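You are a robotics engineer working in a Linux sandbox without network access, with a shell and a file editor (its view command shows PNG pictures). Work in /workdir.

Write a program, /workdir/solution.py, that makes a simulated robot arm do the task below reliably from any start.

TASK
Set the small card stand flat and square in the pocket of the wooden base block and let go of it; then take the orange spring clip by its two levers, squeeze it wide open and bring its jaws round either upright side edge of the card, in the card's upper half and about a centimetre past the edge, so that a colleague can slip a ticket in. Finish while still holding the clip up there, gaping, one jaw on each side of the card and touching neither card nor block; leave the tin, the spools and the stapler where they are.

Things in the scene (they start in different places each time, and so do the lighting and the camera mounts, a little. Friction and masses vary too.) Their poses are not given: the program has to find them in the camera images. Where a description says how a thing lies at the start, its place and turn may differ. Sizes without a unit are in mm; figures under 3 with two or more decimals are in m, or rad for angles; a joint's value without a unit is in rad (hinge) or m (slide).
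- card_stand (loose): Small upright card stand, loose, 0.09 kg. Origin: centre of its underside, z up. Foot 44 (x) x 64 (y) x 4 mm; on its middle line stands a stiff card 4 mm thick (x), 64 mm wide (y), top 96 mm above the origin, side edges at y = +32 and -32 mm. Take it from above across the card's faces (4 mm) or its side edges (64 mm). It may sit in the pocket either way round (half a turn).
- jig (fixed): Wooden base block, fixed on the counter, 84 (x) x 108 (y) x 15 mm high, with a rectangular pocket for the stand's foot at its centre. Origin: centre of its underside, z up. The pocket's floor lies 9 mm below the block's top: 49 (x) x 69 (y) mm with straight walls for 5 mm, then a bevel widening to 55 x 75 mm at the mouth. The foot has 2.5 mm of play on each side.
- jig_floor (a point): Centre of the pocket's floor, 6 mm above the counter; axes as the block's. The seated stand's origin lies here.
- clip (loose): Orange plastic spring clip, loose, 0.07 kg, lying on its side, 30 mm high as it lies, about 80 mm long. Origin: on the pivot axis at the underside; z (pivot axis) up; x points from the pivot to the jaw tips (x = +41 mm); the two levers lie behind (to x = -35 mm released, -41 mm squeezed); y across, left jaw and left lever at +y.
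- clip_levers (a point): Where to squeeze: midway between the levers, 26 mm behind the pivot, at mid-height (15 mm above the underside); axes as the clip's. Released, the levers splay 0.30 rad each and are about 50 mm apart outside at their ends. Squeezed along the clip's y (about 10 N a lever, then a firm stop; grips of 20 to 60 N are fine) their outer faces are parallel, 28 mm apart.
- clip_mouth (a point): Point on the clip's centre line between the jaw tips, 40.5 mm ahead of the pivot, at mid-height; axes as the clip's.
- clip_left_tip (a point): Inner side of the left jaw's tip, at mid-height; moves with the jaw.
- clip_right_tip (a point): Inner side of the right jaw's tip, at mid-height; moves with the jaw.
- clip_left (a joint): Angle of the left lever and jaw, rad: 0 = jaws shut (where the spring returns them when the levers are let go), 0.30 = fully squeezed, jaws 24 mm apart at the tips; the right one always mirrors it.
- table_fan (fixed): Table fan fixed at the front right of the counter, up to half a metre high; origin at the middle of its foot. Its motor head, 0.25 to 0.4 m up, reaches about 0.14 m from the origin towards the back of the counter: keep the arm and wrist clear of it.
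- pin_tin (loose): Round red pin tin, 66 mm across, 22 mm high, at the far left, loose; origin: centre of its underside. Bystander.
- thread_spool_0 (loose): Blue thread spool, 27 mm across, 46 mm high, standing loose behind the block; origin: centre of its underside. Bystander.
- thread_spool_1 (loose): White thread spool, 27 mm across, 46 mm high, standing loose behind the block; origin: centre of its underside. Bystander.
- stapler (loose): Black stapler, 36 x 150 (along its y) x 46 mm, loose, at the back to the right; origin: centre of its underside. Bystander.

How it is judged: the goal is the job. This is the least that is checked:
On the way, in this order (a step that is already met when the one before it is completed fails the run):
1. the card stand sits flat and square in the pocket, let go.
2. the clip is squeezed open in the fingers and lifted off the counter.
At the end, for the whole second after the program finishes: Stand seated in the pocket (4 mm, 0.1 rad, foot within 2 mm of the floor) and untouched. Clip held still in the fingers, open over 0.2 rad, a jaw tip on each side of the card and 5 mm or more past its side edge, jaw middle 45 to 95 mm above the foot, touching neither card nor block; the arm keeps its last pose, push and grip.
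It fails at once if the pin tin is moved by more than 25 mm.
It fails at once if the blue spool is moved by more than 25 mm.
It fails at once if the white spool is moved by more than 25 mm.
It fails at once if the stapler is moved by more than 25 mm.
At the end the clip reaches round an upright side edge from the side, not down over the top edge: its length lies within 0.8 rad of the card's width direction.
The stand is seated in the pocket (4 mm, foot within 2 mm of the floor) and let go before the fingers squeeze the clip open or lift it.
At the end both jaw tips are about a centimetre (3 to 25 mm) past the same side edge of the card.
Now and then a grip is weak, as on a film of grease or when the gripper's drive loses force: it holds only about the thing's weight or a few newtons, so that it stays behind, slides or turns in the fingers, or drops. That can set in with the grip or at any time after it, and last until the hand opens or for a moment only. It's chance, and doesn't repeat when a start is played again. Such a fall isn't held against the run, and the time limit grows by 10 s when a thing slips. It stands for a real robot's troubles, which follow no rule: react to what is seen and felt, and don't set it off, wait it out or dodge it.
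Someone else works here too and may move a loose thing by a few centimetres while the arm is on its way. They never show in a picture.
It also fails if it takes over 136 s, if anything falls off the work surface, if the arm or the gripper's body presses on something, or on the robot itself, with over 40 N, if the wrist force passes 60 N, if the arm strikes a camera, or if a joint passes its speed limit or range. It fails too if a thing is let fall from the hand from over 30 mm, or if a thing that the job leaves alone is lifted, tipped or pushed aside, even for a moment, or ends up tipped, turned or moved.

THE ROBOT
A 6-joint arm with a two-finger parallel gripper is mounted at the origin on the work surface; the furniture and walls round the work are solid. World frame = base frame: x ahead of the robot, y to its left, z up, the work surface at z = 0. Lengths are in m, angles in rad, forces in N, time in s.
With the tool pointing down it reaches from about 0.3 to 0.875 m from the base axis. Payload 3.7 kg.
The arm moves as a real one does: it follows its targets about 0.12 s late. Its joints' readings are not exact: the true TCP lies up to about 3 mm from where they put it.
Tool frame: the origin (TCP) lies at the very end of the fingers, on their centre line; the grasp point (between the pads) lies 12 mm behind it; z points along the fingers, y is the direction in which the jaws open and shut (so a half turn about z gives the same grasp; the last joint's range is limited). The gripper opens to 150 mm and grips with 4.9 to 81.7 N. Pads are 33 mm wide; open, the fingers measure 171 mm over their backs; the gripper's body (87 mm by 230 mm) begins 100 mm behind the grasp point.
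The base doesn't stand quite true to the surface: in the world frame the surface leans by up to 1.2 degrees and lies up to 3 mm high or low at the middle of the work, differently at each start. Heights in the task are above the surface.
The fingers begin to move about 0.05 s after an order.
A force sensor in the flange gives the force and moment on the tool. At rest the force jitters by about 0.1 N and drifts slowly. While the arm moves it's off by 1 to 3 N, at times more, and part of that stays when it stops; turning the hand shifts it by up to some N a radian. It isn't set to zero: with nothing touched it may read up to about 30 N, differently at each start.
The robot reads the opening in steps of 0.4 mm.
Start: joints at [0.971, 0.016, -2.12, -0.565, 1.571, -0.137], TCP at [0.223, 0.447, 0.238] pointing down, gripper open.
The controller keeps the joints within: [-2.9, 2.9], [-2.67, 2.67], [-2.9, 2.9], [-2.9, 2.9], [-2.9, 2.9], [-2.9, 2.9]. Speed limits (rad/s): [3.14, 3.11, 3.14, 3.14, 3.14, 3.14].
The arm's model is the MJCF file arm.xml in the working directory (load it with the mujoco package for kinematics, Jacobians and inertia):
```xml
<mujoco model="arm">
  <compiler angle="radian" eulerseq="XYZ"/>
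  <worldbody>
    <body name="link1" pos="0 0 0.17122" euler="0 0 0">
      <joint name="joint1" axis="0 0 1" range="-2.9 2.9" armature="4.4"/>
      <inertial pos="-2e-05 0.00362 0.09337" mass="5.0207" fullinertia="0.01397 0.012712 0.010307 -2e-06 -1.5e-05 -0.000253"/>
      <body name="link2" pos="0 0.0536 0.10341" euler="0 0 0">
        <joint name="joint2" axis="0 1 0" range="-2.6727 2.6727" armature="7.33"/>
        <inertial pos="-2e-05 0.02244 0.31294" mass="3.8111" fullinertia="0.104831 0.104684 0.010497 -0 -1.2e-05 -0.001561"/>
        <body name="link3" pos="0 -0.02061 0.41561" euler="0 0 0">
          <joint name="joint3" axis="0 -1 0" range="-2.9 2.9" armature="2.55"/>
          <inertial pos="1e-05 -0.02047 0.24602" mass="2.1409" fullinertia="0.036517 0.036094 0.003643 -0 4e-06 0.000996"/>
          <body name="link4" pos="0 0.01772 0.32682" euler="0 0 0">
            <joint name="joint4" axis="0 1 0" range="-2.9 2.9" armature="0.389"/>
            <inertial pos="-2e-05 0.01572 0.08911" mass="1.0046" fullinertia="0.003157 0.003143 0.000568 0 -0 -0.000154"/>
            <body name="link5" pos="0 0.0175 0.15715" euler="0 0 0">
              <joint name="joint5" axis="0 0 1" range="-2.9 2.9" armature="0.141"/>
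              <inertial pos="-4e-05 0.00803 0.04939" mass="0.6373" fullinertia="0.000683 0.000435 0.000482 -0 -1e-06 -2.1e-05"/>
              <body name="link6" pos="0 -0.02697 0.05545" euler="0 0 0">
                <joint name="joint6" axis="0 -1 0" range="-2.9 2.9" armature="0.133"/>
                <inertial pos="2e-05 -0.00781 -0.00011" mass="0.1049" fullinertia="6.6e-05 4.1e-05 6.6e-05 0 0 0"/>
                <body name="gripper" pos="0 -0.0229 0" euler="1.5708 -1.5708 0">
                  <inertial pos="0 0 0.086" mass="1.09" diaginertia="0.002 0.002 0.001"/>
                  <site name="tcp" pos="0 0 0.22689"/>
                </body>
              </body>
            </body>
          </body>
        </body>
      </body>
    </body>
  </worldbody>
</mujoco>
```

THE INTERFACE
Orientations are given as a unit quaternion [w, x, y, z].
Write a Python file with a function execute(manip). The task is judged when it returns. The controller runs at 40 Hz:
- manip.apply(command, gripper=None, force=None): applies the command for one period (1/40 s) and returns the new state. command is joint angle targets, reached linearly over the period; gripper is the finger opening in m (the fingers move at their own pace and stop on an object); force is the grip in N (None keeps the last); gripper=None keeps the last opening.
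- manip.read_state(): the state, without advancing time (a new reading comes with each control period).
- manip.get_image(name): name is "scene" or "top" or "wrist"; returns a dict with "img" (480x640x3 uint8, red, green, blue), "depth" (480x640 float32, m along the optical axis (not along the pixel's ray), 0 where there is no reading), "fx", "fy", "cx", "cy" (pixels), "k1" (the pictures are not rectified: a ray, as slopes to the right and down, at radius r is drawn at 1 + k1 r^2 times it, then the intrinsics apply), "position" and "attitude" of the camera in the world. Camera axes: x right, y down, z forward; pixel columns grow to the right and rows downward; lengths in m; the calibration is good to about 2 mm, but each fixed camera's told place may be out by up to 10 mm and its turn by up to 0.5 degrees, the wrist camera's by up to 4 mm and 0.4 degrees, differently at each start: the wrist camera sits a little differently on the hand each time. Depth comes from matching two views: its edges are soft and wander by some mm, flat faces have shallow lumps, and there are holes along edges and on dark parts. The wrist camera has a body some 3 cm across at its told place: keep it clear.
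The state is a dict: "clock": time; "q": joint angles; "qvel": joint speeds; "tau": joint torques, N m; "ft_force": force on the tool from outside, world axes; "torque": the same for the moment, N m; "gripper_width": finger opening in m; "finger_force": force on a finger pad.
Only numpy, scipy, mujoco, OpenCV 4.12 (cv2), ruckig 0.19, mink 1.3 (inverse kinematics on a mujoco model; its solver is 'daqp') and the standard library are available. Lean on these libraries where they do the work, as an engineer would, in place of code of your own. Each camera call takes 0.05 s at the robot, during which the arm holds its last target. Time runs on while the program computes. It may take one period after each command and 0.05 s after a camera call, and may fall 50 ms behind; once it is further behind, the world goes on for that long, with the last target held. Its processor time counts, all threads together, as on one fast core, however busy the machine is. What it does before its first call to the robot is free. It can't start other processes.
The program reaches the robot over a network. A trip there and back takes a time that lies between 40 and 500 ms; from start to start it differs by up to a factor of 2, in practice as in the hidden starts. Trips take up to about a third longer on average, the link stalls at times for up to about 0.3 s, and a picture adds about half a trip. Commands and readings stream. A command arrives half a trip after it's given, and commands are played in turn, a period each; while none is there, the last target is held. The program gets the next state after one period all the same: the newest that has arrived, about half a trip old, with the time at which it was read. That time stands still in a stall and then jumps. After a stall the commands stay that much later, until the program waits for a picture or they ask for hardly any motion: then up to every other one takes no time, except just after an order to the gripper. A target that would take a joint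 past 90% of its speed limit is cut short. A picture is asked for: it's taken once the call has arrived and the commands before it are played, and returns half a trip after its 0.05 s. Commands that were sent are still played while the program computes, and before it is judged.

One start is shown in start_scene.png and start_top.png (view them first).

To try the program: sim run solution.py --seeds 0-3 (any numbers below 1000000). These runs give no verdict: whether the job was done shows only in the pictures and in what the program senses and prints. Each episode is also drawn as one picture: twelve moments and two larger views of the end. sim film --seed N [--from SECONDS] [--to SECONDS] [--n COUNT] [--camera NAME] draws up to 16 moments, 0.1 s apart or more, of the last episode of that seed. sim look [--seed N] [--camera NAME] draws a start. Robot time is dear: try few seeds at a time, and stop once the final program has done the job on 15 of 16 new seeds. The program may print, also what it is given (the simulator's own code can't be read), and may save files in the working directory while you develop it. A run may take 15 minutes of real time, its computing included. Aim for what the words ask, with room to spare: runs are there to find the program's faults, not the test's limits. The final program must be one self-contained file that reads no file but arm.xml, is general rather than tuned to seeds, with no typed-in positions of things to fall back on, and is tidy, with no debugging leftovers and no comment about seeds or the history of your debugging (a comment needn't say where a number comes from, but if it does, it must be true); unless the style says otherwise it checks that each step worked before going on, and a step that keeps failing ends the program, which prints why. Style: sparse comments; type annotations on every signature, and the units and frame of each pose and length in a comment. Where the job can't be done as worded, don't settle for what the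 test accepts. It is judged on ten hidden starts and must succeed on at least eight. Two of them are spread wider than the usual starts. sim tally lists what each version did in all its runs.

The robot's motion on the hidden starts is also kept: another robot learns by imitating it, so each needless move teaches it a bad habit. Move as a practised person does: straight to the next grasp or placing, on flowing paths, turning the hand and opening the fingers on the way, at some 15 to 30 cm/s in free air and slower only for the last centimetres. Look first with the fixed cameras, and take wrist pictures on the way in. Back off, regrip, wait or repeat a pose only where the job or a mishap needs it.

View /workdir/start_scene.png

View /workdir/start_top.png

```bash
cd /workdir; ls -la; cat arm.xml | head -5; sim --help; sim run --help; sim look --help; sim film --help; nproc; python -V
```

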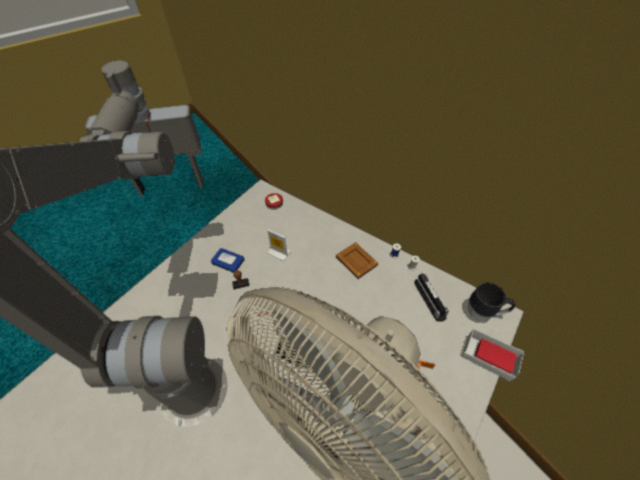

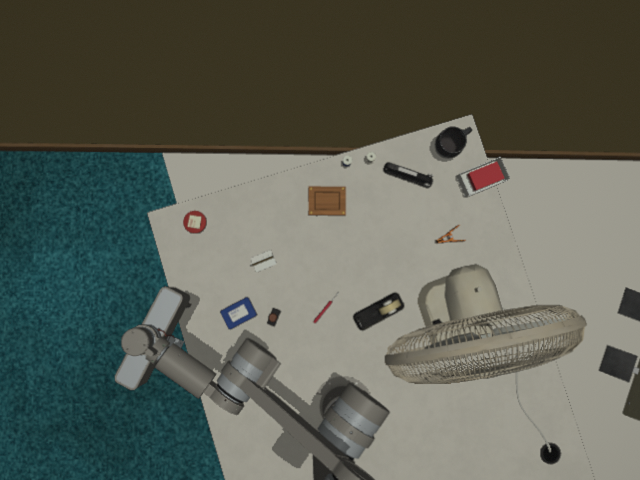

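```text
total 832
drwxr-xr-x  3 agent agent   4096 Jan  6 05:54 .
drwxr-xr-x 23 root  root    4096 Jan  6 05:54 ..
-rw-r--r--  1 agent agent   2086 Jan  1  1970 arm.xml
drwxr-xr-x  2 agent agent   4096 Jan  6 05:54 pics
-rw-r--r--  1 agent agent 452700 Jan  1  1970 start_scene.png
-rw-r--r--  1 agent agent 378397 Jan  1  1970 start_top.png
<mujoco model="arm">
  <compiler angle="radian" eulerseq="XYZ"/>
  <worldbody>
    <body name="link1" pos="0 0 0.17122" euler="0 0 0">
      <joint name="joint1" axis="0 0 1" range="-2.9 2.9" armature="4.4"/>
usage: sim [-h] {run,look,film,tally} ...

positional arguments:
  {run,look,film,tally}

options:
  -h, --help            show this help message and exit
usage: sim run [-h] [--seeds SEEDS] [--film] program

positional arguments:
  program

options:
  -h, --help     show this help message and exit
  --seeds SEEDS
  --film
usage: sim look [-h] [--seed SEED] [--camera CAMERA]

options:
  -h, --help       show this help message and exit
  --seed SEED
  --camera CAMERA
usage: sim film [-h] [--seed SEED] [--from START] [--to STOP] [--n N]
                [--camera CAMERA]

options:
  -h, --help       show this help message and exit
  --seed SEED
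  --from START
  --to STOP
  --n N
  --camera CAMERA
4
Python 3.13.15
```

```bash
cd /workdir; for s in 1 2 3 4 5 6; do sim look --seed $s --camera top; done; sim look --seed 1 --camera wrist; sim look --seed 1; ls pics; sim tally
```

```text
picture: /workdir/pics/look_1.png
picture: /workdir/pics/look_2.png
picture: /workdir/pics/look_3.png
picture: /workdir/pics/look_4.png
picture: /workdir/pics/look_5.png
picture: /workdir/pics/look_6.png
picture: /workdir/pics/look_7.png
picture: /workdir/pics/look_8.png
look_1.png
look_2.png
look_3.png
look_4.png
look_5.png
look_6.png
look_7.png
look_8.png
no runs yet
```

```bash
cd /workdir; python -c "
import cv2,numpy as np
ims=[cv2.imread(f'pics/look_{i}.png') for i in range(1,9)]
print([i.shape for i in ims])
cv2.imwrite('pics/m.png',np.vstack([np.hstack(ims[0:3]),np.hstack(ims[3:6])]))
cv2.imwrite('pics/m2.png',np.hstack(ims[6:8]))
"
```

View /workdir/pics/m.png

View /workdir/pics/m2.png

```text
[(480, 640, 3), (480, 640, 3), (480, 640, 3), (480, 640, 3), (480, 640, 3), (480, 640, 3), (480, 640, 3), (480, 640, 3)]
```

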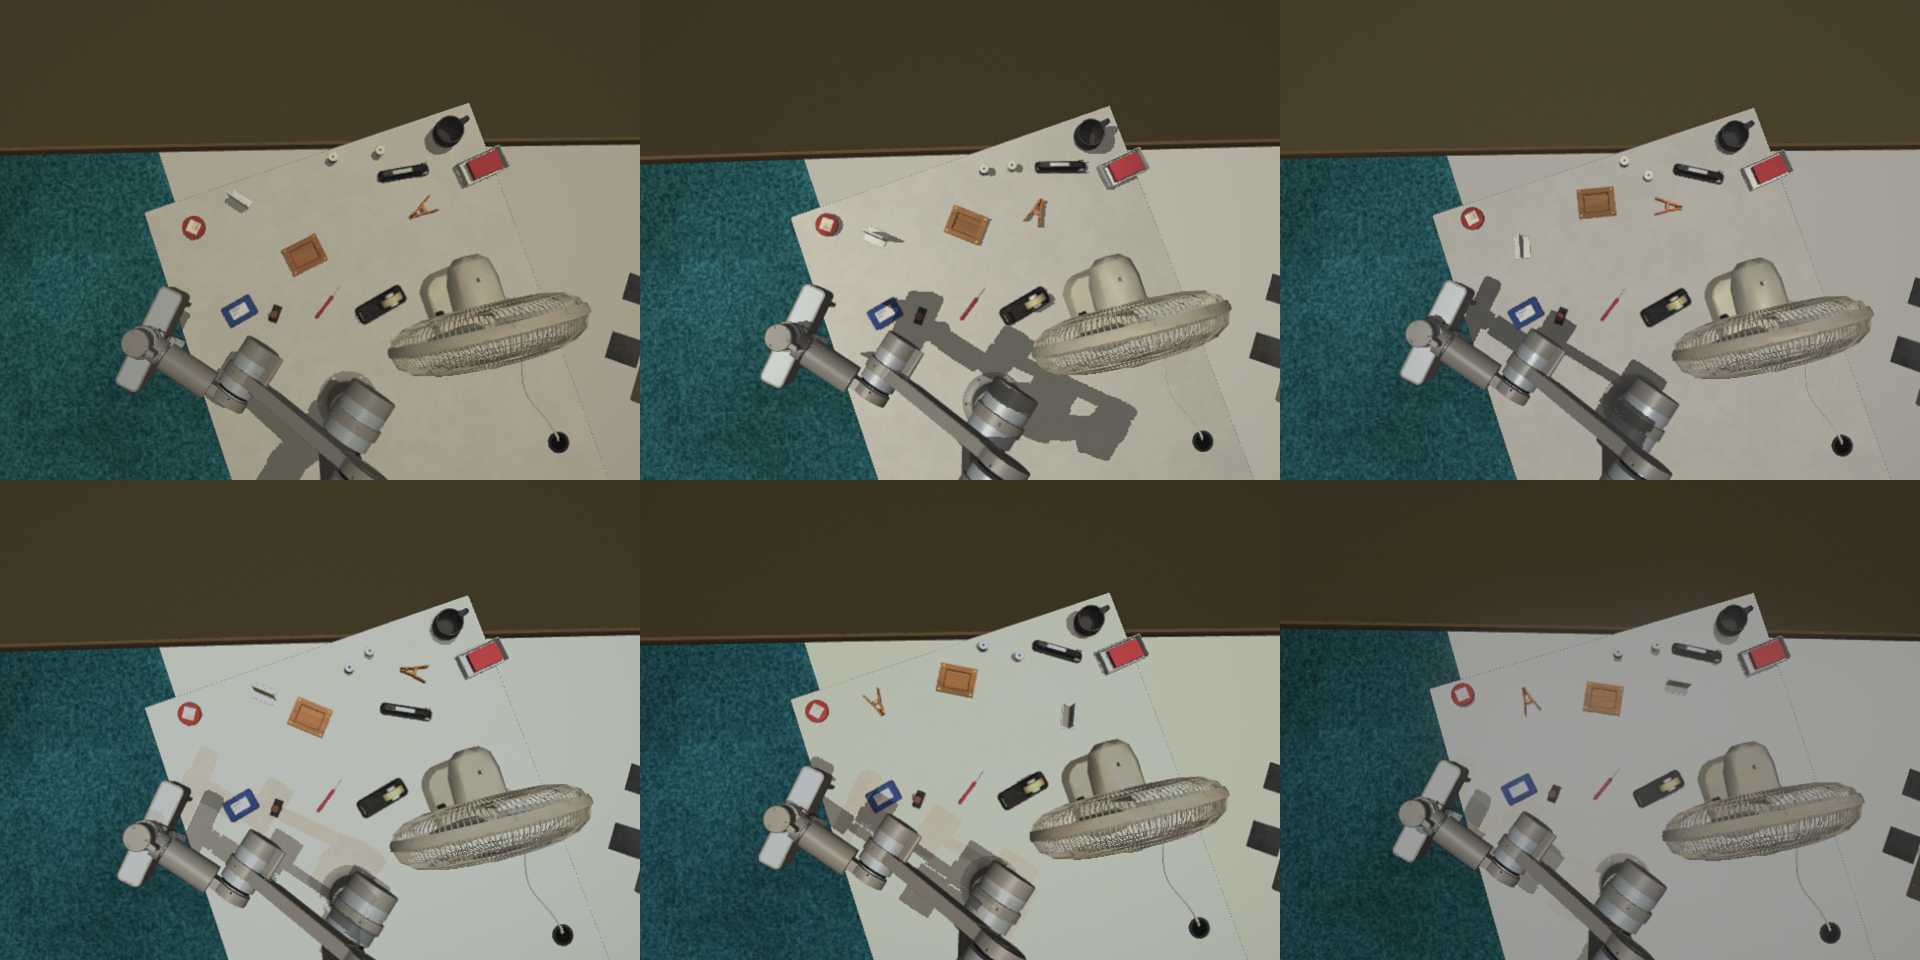

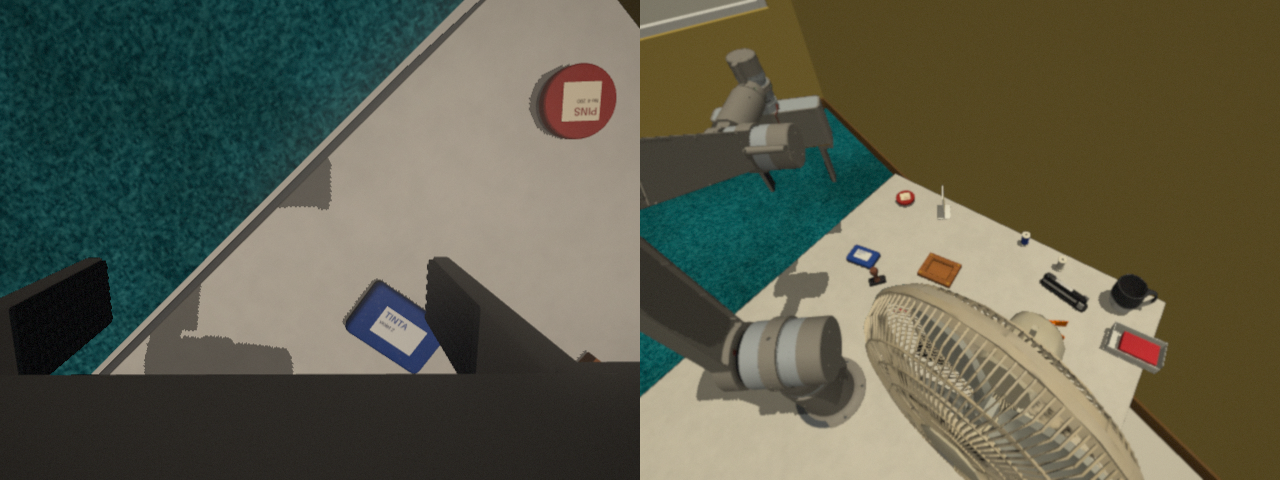

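```bash
cd /workdir; mkdir -p data; cat > probe.py <<'E'
import pickle,time,numpy as np
def execute(manip):
    d={}
    d['s']=manip.read_state()
    for n in ['top','scene','wrist']:
        d[n]=manip.get_image(n); print(n,manip.read_state()['clock'],{k:v for k,v in d[n].items() if k not in('img','depth')})
    print(d['s'])
    pickle.dump(d,open(f'data/p_{time.time():.3f}.pkl','wb'))
E
time sim run probe.py --seeds 0-11; ls data
```

```text
seed 0: ran (2.97 s)
  peaks (forces smoothed over 0.04 s; joint_speed as a share of its limit): {'wrist_N': 0.02, 'joint_speed': 0.0}
  printed:
    top 0.3917 {'fx': 652.5609634872944, 'fy': 652.5609634872944, 'cx': 311.1965479399359, 'cy': 233.1408424053739, 'k1': -0.045328404415783695, 'position': array([0.30291751, 0.09869962, 1.86776602]), 'attitude': array([ 0.04199217, -0.70579197,  0.70630871, -0.0349623 ])}
    scene 0.95 {'fx': 354.57369623338315, 'fy': 354.57369623338315, 'cx': 323.5301370691128, 'cy': 247.4457219416415, 'k1': -0.004025669360080069, 'position': array([ 0.09069068, -0.42624961,  0.89606622]), 'attitude': array([-0.30383769,  0.89211558, -0.32157113,  0.09167579])}
    wrist 1.5 {'fx': 450.80790557808785, 'fy': 450.80790557808785, 'cx': 321.36966587667507, 'cy': 238.86403820594717, 'k1': -0.0021991131558040606, 'position': array([0.27330126, 0.49579675, 0.44508014]), 'attitude': array([ 0.10042051,  0.96823108, -0.22772099, -0.02423726])}
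    {'clock': 0.0, 'q': array([ 0.97118554,  0.01639922, -2.11959574, -0.56426945,  1.5708021 ,
           -0.13684094]), 'qvel': array([ 5.46491495e-04, -3.37957850e-04, -1.15419509e-03,  3.48740575e-04,
           -5.24384218e-04,  7.50846411e-05]), 'tau': array([-6.80868740e-02, -1.74536439e+01,  1.81335077e+01, -4.75502910e+00,
           -6.75897586e-03,  2.03158363e-03]), 'ft_force': array([  4.31306666,   8.15312656, -13.64777351]), 'torque': array([ 0.18833895, -0.24700313, -0.0872775 ]), 'finger_force': 0.0, 'gripper_width': 0.15002500000000002}
seed 1: ran (3.13 s)
  peaks (forces smoothed over 0.04 s; joint_speed as a share of its limit): {'wrist_N': 0.02, 'joint_speed': 0.0}
  printed:
    top 0.4 {'fx': 652.5609634872944, 'fy': 652.5609634872944, 'cx': 311.1965479399359, 'cy': 233.1408424053739, 'k1': -0.045328404415783695, 'position': array([0.32788061, 0.11234583, 1.8600943 ]), 'attitude': array([ 0.02607649, -0.69983574,  0.71331152, -0.02714092])}
    scene 1.025 {'fx': 354.57369623338315, 'fy': 354.57369623338315, 'cx': 323.5301370691128, 'cy': 247.4457219416415, 'k1': -0.004025669360080069, 'position': array([ 0.12320641, -0.39570335,  0.90452651]), 'attitude': array([-0.29833599,  0.89506676, -0.31693196,  0.09698071])}
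    wrist 1.6333 {'fx': 450.80790557808785, 'fy': 450.80790557808785, 'cx': 321.36966587667507, 'cy': 238.86403820594717, 'k1': -0.0021991131558040606, 'position': array([0.27313783, 0.49556214, 0.44483013]), 'attitude': array([ 0.10062941,  0.96820987, -0.2277102 , -0.02431944])}
    {'clock': 0.0, 'q': array([ 0.97120922,  0.01622547, -2.12046954, -0.56428834,  1.57081053,
           -0.1367908 ]), 'qvel': array([-0.00017498, -0.00232674, -0.00032991,  0.00047062,  0.00107521,
            0.00067915]), 'tau': array([-2.78699228e-01, -2.08123089e+01,  1.68580551e+01, -4.77876327e+00,
           -1.01956291e-02,  4.63999250e-03]), 'ft_force': array([ 1.17639982, -7.86999854, -3.52189051]), 'torque': array([-0.07637723,  0.03872568, -0.10101214]), 'finger_force': 0.0, 'gripper_width': 0.15002500000000002}
seed 2: ran (3.28 s)
  peaks (forces smoothed over 0.04 s; joint_speed as a share of its limit): {'wrist_N': 0.02, 'joint_speed': 0.0}
  printed:
    top 0.4583 {'fx': 652.5609634872944, 'fy': 652.5609634872944, 'cx': 311.1965479399359, 'cy': 233.1408424053739, 'k1': -0.045328404415783695, 'position': array([0.28022492, 0.07464598, 1.88910766]), 'attitude': array([ 0.04659581, -0.69490054,  0.71683013, -0.03311546])}
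    scene 1.125 {'fx': 354.57369623338315, 'fy': 354.57369623338315, 'cx': 323.5301370691128, 'cy': 247.4457219416415, 'k1': -0.004025669360080069, 'position': array([ 0.08126393, -0.42579508,  0.8944315 ]), 'attitude': array([-0.30329013,  0.89508753, -0.31059954,  0.10179063])}
    wrist 1.7833 {'fx': 450.80790557808785, 'fy': 450.80790557808785, 'cx': 321.36966587667507, 'cy': 238.86403820594717, 'k1': -0.0021991131558040606, 'position': array([0.27318815, 0.49562182, 0.44459915]), 'attitude': array([ 0.10081918,  0.96818938, -0.22770574, -0.02439087])}
    {'clock': 0.0, 'q': array([ 0.97122925,  0.01641889, -2.12044728, -0.56427548,  1.57078589,
           -0.13677531]), 'qvel': array([-0.00037546, -0.00044232,  0.00084515,  0.00105897,  0.00074326,
           -0.00051017]), 'tau': array([-1.63696478e-02, -1.75569634e+01,  1.66403717e+01, -4.74467658e+00,
           -3.88069203e-03, -3.53941562e-03]), 'ft_force': array([ -0.32369799,  -2.91889143, -11.73806713]), 'torque': array([ 0.11891844,  0.15125733, -0.03984629]), 'finger_force': 0.0, 'gripper_width': 0.15002500000000002}
seed 3: ran (3.5 s)
  peaks (forces smoothed over 0.04 s; joint_speed as a share of its limit): {'wrist_N': 0.01, 'joint_speed': 0.0}
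  printed:
    top 0.4833 {'fx': 652.5609634872944, 'fy': 652.5609634872944, 'cx': 311.1965479399359, 'cy': 233.1408424053739, 'k1': -0.045328404415783695, 'position': array([0.26429795, 0.08985917, 1.87815892]), 'attitude': array([ 0.04307389, -0.70144099,  0.71032724, -0.03950178])}
    scene 1.2333 {'fx': 354.57369623338315, 'fy': 354.57369623338315, 'cx': 323.5301370691128, 'cy': 247.4457219416415, 'k1': -0.004025669360080069, 'position': array([ 0.07739348, -0.40593058,  0.89493143]), 'attitude': array([-0.30401865,  0.90198499, -0.28488419,  0.11329933])}
    wrist 1.9667 {'fx': 450.80790557808785, 'fy': 450.80790557808785, 'cx': 321.36966587667507, 'cy': 238.86403820594717, 'k1': -0.0021991131558040606, 'position': array([0.27318888, 0.49562016, 0.44459946]), 'attitude': array([ 0.10082064,  0.96818842, -0.22770957, -0.02438717])}
    {'clock': 0.0, 'q': array([ 0.97120361,  0.0164168 , -2.12046564, -0.56427842,  1.57082338,
           -0.13680071]), 'qvel': array([-0.00039939,  0.00055957,  0.00011093,  0.00047856,  0.00015412,
           -0.00044543]), 'tau': array([ 3.06845713e-01, -1.76197984e+01,  1.66161691e+01, -4.73460599e+00,
            2.38667586e-02, -3.70213979e-04]), 'ft_force': array([3.87792892, 0.05646554, 0.5028954 ]), 'torque': array([-0.0016899 , -0.05130539, -0.0205048 ]), 'finger_force': 0.0, 'gripper_width': 0.15002500000000002}
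seed 4: ran (3.75 s)
  peaks (forces smoothed over 0.04 s; joint_speed as a share of its limit): {'wrist_N': 0.02, 'joint_speed': 0.0}
  printed:
    top 0.5833 {'fx': 652.5609634872944, 'fy': 652.5609634872944, 'cx': 311.1965479399359, 'cy': 233.1408424053739, 'k1': -0.045328404415783695, 'position': array([0.32188684, 0.11447649, 1.85719015]), 'attitude': array([ 0.03205711, -0.69374001,  0.7185266 , -0.03763865])}
    scene 1.3833 {'fx': 354.57369623338315, 'fy': 354.57369623338315, 'cx': 323.5301370691128, 'cy': 247.4457219416415, 'k1': -0.004025669360080069, 'position': array([ 0.1122639 , -0.38786797,  0.93235621]), 'attitude': array([-0.28190476,  0.90050417, -0.31699863,  0.09557103])}
    wrist 2.2083 {'fx': 450.80790557808785, 'fy': 450.80790557808785, 'cx': 321.36966587667507, 'cy': 238.86403820594717, 'k1': -0.0021991131558040606, 'position': array([0.27313759, 0.4955616 , 0.44482984]), 'attitude': array([ 0.10062988,  0.96820954, -0.22771148, -0.02431845])}
    {'clock': 0.0, 'q': array([ 0.97121167,  0.01622393, -2.12046185, -0.56425786,  1.57081175,
           -0.13680177]), 'qvel': array([-2.58845256e-04, -2.36054157e-03,  1.35123309e-05,  6.50067198e-04,
           -1.33188751e-04, -1.03350133e-04]), 'tau': array([-1.84903912e-01, -2.08339903e+01,  1.68485170e+01, -4.77704162e+00,
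           -1.24194647e-02, -2.75861411e-03]), 'ft_force': array([-9.73301125, -0.87959964, -2.90641106]), 'torque': array([ 0.00724294,  0.29951024, -0.1032984 ]), 'finger_force': 0.0, 'gripper_width': 0.15002500000000002}
seed 5: ran (3.75 s)
  peaks (forces smoothed over 0.04 s; joint_speed as a share of its limit): {'wrist_N': 0.02, 'joint_speed': 0.0}
  printed:
    top 0.5583 {'fx': 652.5609634872944, 'fy': 652.5609634872944, 'cx': 311.1965479399359, 'cy': 233.1408424053739, 'k1': -0.045328404415783695, 'position': array([0.27648465, 0.07503442, 1.88236061]), 'attitude': array([ 0.04603881, -0.69758844,  0.71414298, -0.03536374])}
    scene 1.3667 {'fx': 354.57369623338315, 'fy': 354.57369623338315, 'cx': 323.5301370691128, 'cy': 247.4457219416415, 'k1': -0.004025669360080069, 'position': array([ 0.09951753, -0.40141761,  0.88943121]), 'attitude': array([-0.31192164,  0.88592472, -0.3271907 ,  0.10386781])}
    wrist 2.1833 {'fx': 450.80790557808785, 'fy': 450.80790557808785, 'cx': 321.36966587667507, 'cy': 238.86403820594717, 'k1': -0.0021991131558040606, 'position': array([0.27318707, 0.49562253, 0.44460007]), 'attitude': array([ 0.10081873,  0.96818964, -0.22770473, -0.02439196])}
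    {'clock': 0.0, 'q': array([ 0.97121407,  0.01639894, -2.12045749, -0.56430666,  1.57081685,
           -0.1368259 ]), 'qvel': array([ 7.95576785e-06,  8.98643754e-04, -1.48132587e-03, -1.49547492e-03,
            1.59980838e-05, -4.15929112e-04]), 'tau': array([-1.01604065e-01, -1.75810798e+01,  1.66289701e+01, -4.73943965e+00,
           -1.68470999e-02,  2.35595092e-03]), 'ft_force': array([ 1.80888223, -9.56903323, -1.89158375]), 'torque': array([-0.58281579, -0.19032546,  0.3977787 ]), 'finger_force': 0.0, 'gripper_width': 0.15002500000000002}
seed 6: ran (2.96 s)
  peaks (forces smoothed over 0.04 s; joint_speed as a share of its limit): {'wrist_N': 0.02, 'joint_speed': 0.0}
  printed:
    top 0.375 {'fx': 652.5609634872944, 'fy': 652.5609634872944, 'cx': 311.1965479399359, 'cy': 233.1408424053739, 'k1': -0.045328404415783695, 'position': array([0.30872919, 0.08309813, 1.89222433]), 'attitude': array([-0.03390121,  0.71521434, -0.69736262,  0.03169451])}
    scene 0.9333 {'fx': 354.57369623338315, 'fy': 354.57369623338315, 'cx': 323.5301370691128, 'cy': 247.4457219416415, 'k1': -0.004025669360080069, 'position': array([ 0.12227222, -0.38822714,  0.92989597]), 'attitude': array([-0.29426649,  0.89485496, -0.32257848,  0.09265502])}
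    wrist 1.4833 {'fx': 450.80790557808785, 'fy': 450.80790557808785, 'cx': 321.36966587667507, 'cy': 238.86403820594717, 'k1': -0.0021991131558040606, 'position': array([0.2731784 , 0.49562078, 0.44459952]), 'attitude': array([ 0.10081868,  0.96819003, -0.22770303, -0.02439253])}
    {'clock': 0.0, 'q': array([ 0.97118809,  0.01638606, -2.12046578, -0.56428322,  1.57078352,
           -0.13677883]), 'qvel': array([-3.81530171e-04,  1.02295426e-03, -4.57985876e-05, -1.11410023e-03,
           -3.01488900e-04,  4.27366175e-04]), 'tau': array([-2.67094279e-01, -1.71339178e+01,  1.68068466e+01, -4.76417686e+00,
           -1.14698782e-02,  2.16052563e-03]), 'ft_force': array([-4.19952275, 10.89312467,  1.20131036]), 'torque': array([0.28469955, 0.10037435, 0.0339245 ]), 'finger_force': 0.0, 'gripper_width': 0.15002500000000002}
seed 7: ran (3.2 s)
  peaks (forces smoothed over 0.04 s; joint_speed as a share of its limit): {'wrist_N': 0.02, 'joint_speed': 0.0}
  printed:
    top 0.4333 {'fx': 652.5609634872944, 'fy': 652.5609634872944, 'cx': 311.1965479399359, 'cy': 233.1408424053739, 'k1': -0.045328404415783695, 'position': array([0.28003262, 0.08700064, 1.85455943]), 'attitude': array([ 0.03863317, -0.7010723 ,  0.71091318, -0.04009448])}
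    scene 1.0667 {'fx': 354.57369623338315, 'fy': 354.57369623338315, 'cx': 323.5301370691128, 'cy': 247.4457219416415, 'k1': -0.004025669360080069, 'position': array([ 0.06705199, -0.42069963,  0.88262787]), 'attitude': array([-0.31562672,  0.88098524, -0.3346773 ,  0.11061595])}
    wrist 1.7083 {'fx': 450.80790557808785, 'fy': 450.80790557808785, 'cx': 321.36966587667507, 'cy': 238.86403820594717, 'k1': -0.0021991131558040606, 'position': array([0.27318332, 0.49562232, 0.44459646]), 'attitude': array([ 0.1008188 ,  0.96818918, -0.22770686, -0.02438996])}
    {'clock': 0.0, 'q': array([ 0.97118766,  0.01642218, -2.12046006, -0.56431539,  1.57080906,
           -0.1368199 ]), 'qvel': array([-3.73477055e-04,  1.30023129e-04,  5.57239853e-04, -8.01563612e-05,
            7.26154534e-04, -9.44278191e-04]), 'tau': array([ 7.00232090e-02, -1.76738424e+01,  1.65876298e+01, -4.72469536e+00,
           -2.84737079e-03, -6.84515590e-03]), 'ft_force': array([ 2.29789658, -7.64227554,  0.82999331]), 'torque': array([-0.15784053, -0.05221247, -0.00999243]), 'finger_force': 0.0, 'gripper_width': 0.15002500000000002}
seed 8: ran (3.13 s)
  peaks (forces smoothed over 0.04 s; joint_speed as a share of its limit): {'wrist_N': 0.03, 'joint_speed': 0.0}
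  printed:
    top 0.4417 {'fx': 652.5609634872944, 'fy': 652.5609634872944, 'cx': 311.1965479399359, 'cy': 233.1408424053739, 'k1': -0.045328404415783695, 'position': array([0.28765139, 0.11506795, 1.88029527]), 'attitude': array([ 0.0356705 , -0.6954513 ,  0.71637026, -0.04345992])}
    scene 1.0583 {'fx': 354.57369623338315, 'fy': 354.57369623338315, 'cx': 323.5301370691128, 'cy': 247.4457219416415, 'k1': -0.004025669360080069, 'position': array([ 0.08420446, -0.39286105,  0.91997526]), 'attitude': array([-0.29591417,  0.89036034, -0.32596505,  0.11593127])}
    wrist 1.6417 {'fx': 450.80790557808785, 'fy': 450.80790557808785, 'cx': 321.36966587667507, 'cy': 238.86403820594717, 'k1': -0.0021991131558040606, 'position': array([0.27330571, 0.49579509, 0.44508076]), 'attitude': array([ 0.10041843,  0.96823139, -0.22772074, -0.02423584])}
    {'clock': 0.0, 'q': array([ 0.97120681,  0.01639746, -2.11965516, -0.56425822,  1.5708238 ,
           -0.13677259]), 'qvel': array([-4.07212047e-04,  3.86577423e-04, -5.93441981e-05,  9.10260944e-04,
            2.42066195e-04,  1.26967774e-04]), 'tau': array([-1.13880976e-01, -1.71448595e+01,  1.82562392e+01, -4.76466587e+00,
           -8.87824843e-03, -1.70989113e-03]), 'ft_force': array([-0.20050073,  0.30661667,  6.94018629]), 'torque': array([-0.0633906 ,  0.10931666, -0.0050306 ]), 'finger_force': 0.0, 'gripper_width': 0.15002500000000002}
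seed 9: ran (3.48 s)
  peaks (forces smoothed over 0.04 s; joint_speed as a share of its limit): {'wrist_N': 0.02, 'joint_speed': 0.0}
  printed:
    top 0.5083 {'fx': 652.5609634872944, 'fy': 652.5609634872944, 'cx': 311.1965479399359, 'cy': 233.1408424053739, 'k1': -0.045328404415783695, 'position': array([0.30125244, 0.11829633, 1.88500576]), 'attitude': array([-0.03791354,  0.70912147, -0.70309356,  0.03699661])}
    scene 1.2333 {'fx': 354.57369623338315, 'fy': 354.57369623338315, 'cx': 323.5301370691128, 'cy': 247.4457219416415, 'k1': -0.004025669360080069, 'position': array([ 0.09658864, -0.37545649,  0.90580234]), 'attitude': array([-0.28713541,  0.89537732, -0.32568464,  0.09890518])}
    wrist 1.9583 {'fx': 450.80790557808785, 'fy': 450.80790557808785, 'cx': 321.36966587667507, 'cy': 238.86403820594717, 'k1': -0.0021991131558040606, 'position': array([0.27318005, 0.49561888, 0.44460287]), 'attitude': array([ 0.10082043,  0.96818972, -0.22770364, -0.02439171])}
    {'clock': 0.0, 'q': array([ 0.97123167,  0.01637747, -2.12043973, -0.56423653,  1.57078135,
           -0.136788  ]), 'qvel': array([-0.0010391 , -0.00033682, -0.00040538, -0.00049738,  0.00012477,
           -0.00073175]), 'tau': array([-1.98239424e-01, -1.69394715e+01,  1.68838822e+01, -4.78621672e+00,
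           -1.20161113e-02,  6.58906746e-03]), 'ft_force': array([-4.23324898, -2.82356791, -5.96075626]), 'torque': array([ 0.06338792, -0.13917809,  0.01705334]), 'finger_force': 0.0, 'gripper_width': 0.15002500000000002}
seed 10: ran (2.96 s)
  peaks (forces smoothed over 0.04 s; joint_speed as a share of its limit): {'wrist_N': 0.03, 'joint_speed': 0.0}
  printed:
    top 0.375 {'fx': 652.5609634872944, 'fy': 652.5609634872944, 'cx': 311.1965479399359, 'cy': 233.1408424053739, 'k1': -0.045328404415783695, 'position': array([0.31439903, 0.08694817, 1.89251775]), 'attitude': array([ 0.03314737, -0.69550813,  0.71707219, -0.03125963])}
    scene 0.9083 {'fx': 354.57369623338315, 'fy': 354.57369623338315, 'cx': 323.5301370691128, 'cy': 247.4457219416415, 'k1': -0.004025669360080069, 'position': array([ 0.08937559, -0.39828004,  0.90019261]), 'attitude': array([-0.3005587 ,  0.89195928, -0.31977058,  0.1087193 ])}
    wrist 1.5 {'fx': 450.80790557808785, 'fy': 450.80790557808785, 'cx': 321.36966587667507, 'cy': 238.86403820594717, 'k1': -0.0021991131558040606, 'position': array([0.27317851, 0.49562172, 0.44460145]), 'attitude': array([ 0.10081866,  0.9681901 , -0.22770267, -0.02439299])}
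    {'clock': 0.0, 'q': array([ 0.97120893,  0.01643048, -2.12046368, -0.56426131,  1.57082102,
           -0.13681646]), 'qvel': array([ 3.43992912e-04,  2.90998570e-04,  4.68667339e-04, -7.33572914e-04,
            1.30335932e-04,  8.44188397e-05]), 'tau': array([-2.80076520e-01, -1.72218117e+01,  1.67682615e+01, -4.75934940e+00,
           -1.23020806e-02,  1.13187865e-04]), 'ft_force': array([ 2.80585953, 14.18449412,  8.26584583]), 'torque': array([-0.56344374, -0.05397622,  0.29172808]), 'finger_force': 0.0, 'gripper_width': 0.15002500000000002}
seed 11: ran (3.23 s)
  peaks (forces smoothed over 0.04 s; joint_speed as a share of its limit): {'wrist_N': 0.03, 'joint_speed': 0.0}
  printed:
    top 0.4417 {'fx': 652.5609634872944, 'fy': 652.5609634872944, 'cx': 311.1965479399359, 'cy': 233.1408424053739, 'k1': -0.045328404415783695, 'position': array([0.26008823, 0.11800305, 1.85234361]), 'attitude': array([-0.04293742,  0.70963748, -0.70163342,  0.04776583])}
    scene 1.0833 {'fx': 354.57369623338315, 'fy': 354.57369623338315, 'cx': 323.5301370691128, 'cy': 247.4457219416415, 'k1': -0.004025669360080069, 'position': array([ 0.0698429 , -0.38543191,  0.91420216]), 'attitude': array([-0.29252608,  0.90080927, -0.30162522,  0.10951426])}
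    wrist 1.7417 {'fx': 450.80790557808785, 'fy': 450.80790557808785, 'cx': 321.36966587667507, 'cy': 238.86403820594717, 'k1': -0.0021991131558040606, 'position': array([0.27318687, 0.49561804, 0.44459752]), 'attitude': array([ 0.10082063,  0.96818879, -0.22770793, -0.02438785])}
    {'clock': 0.0, 'q': array([ 0.97122268,  0.01640423, -2.12049068, -0.56432397,  1.57080936,
           -0.13677487]), 'qvel': array([ 0.00032315, -0.00016249, -0.00074168, -0.00039704, -0.00055523,
           -0.00040877]), 'tau': array([ 1.62265131e-01, -1.72305636e+01,  1.67640402e+01, -4.75452160e+00,
            1.90510307e-02, -1.03897224e-02]), 'ft_force': array([-6.39945613,  4.12514591, -4.94239247]), 'torque': array([-0.06525588, -0.02310681,  0.06983918]), 'finger_force': 0.0, 'gripper_width': 0.15002500000000002}
12 run
p_1799214981.810.pkl
p_1799214981.830.pkl
p_1799214982.432.pkl
p_1799214984.064.pkl
p_1799214995.404.pkl
p_1799214995.523.pkl
p_1799214995.870.pkl
p_1799215000.135.pkl
p_1799215010.794.pkl
p_1799215010.869.pkl
p_1799215011.549.pkl
p_1799215014.758.pkl

real	0m46.175s
user	0m0.056s
sys	0m0.016s
```

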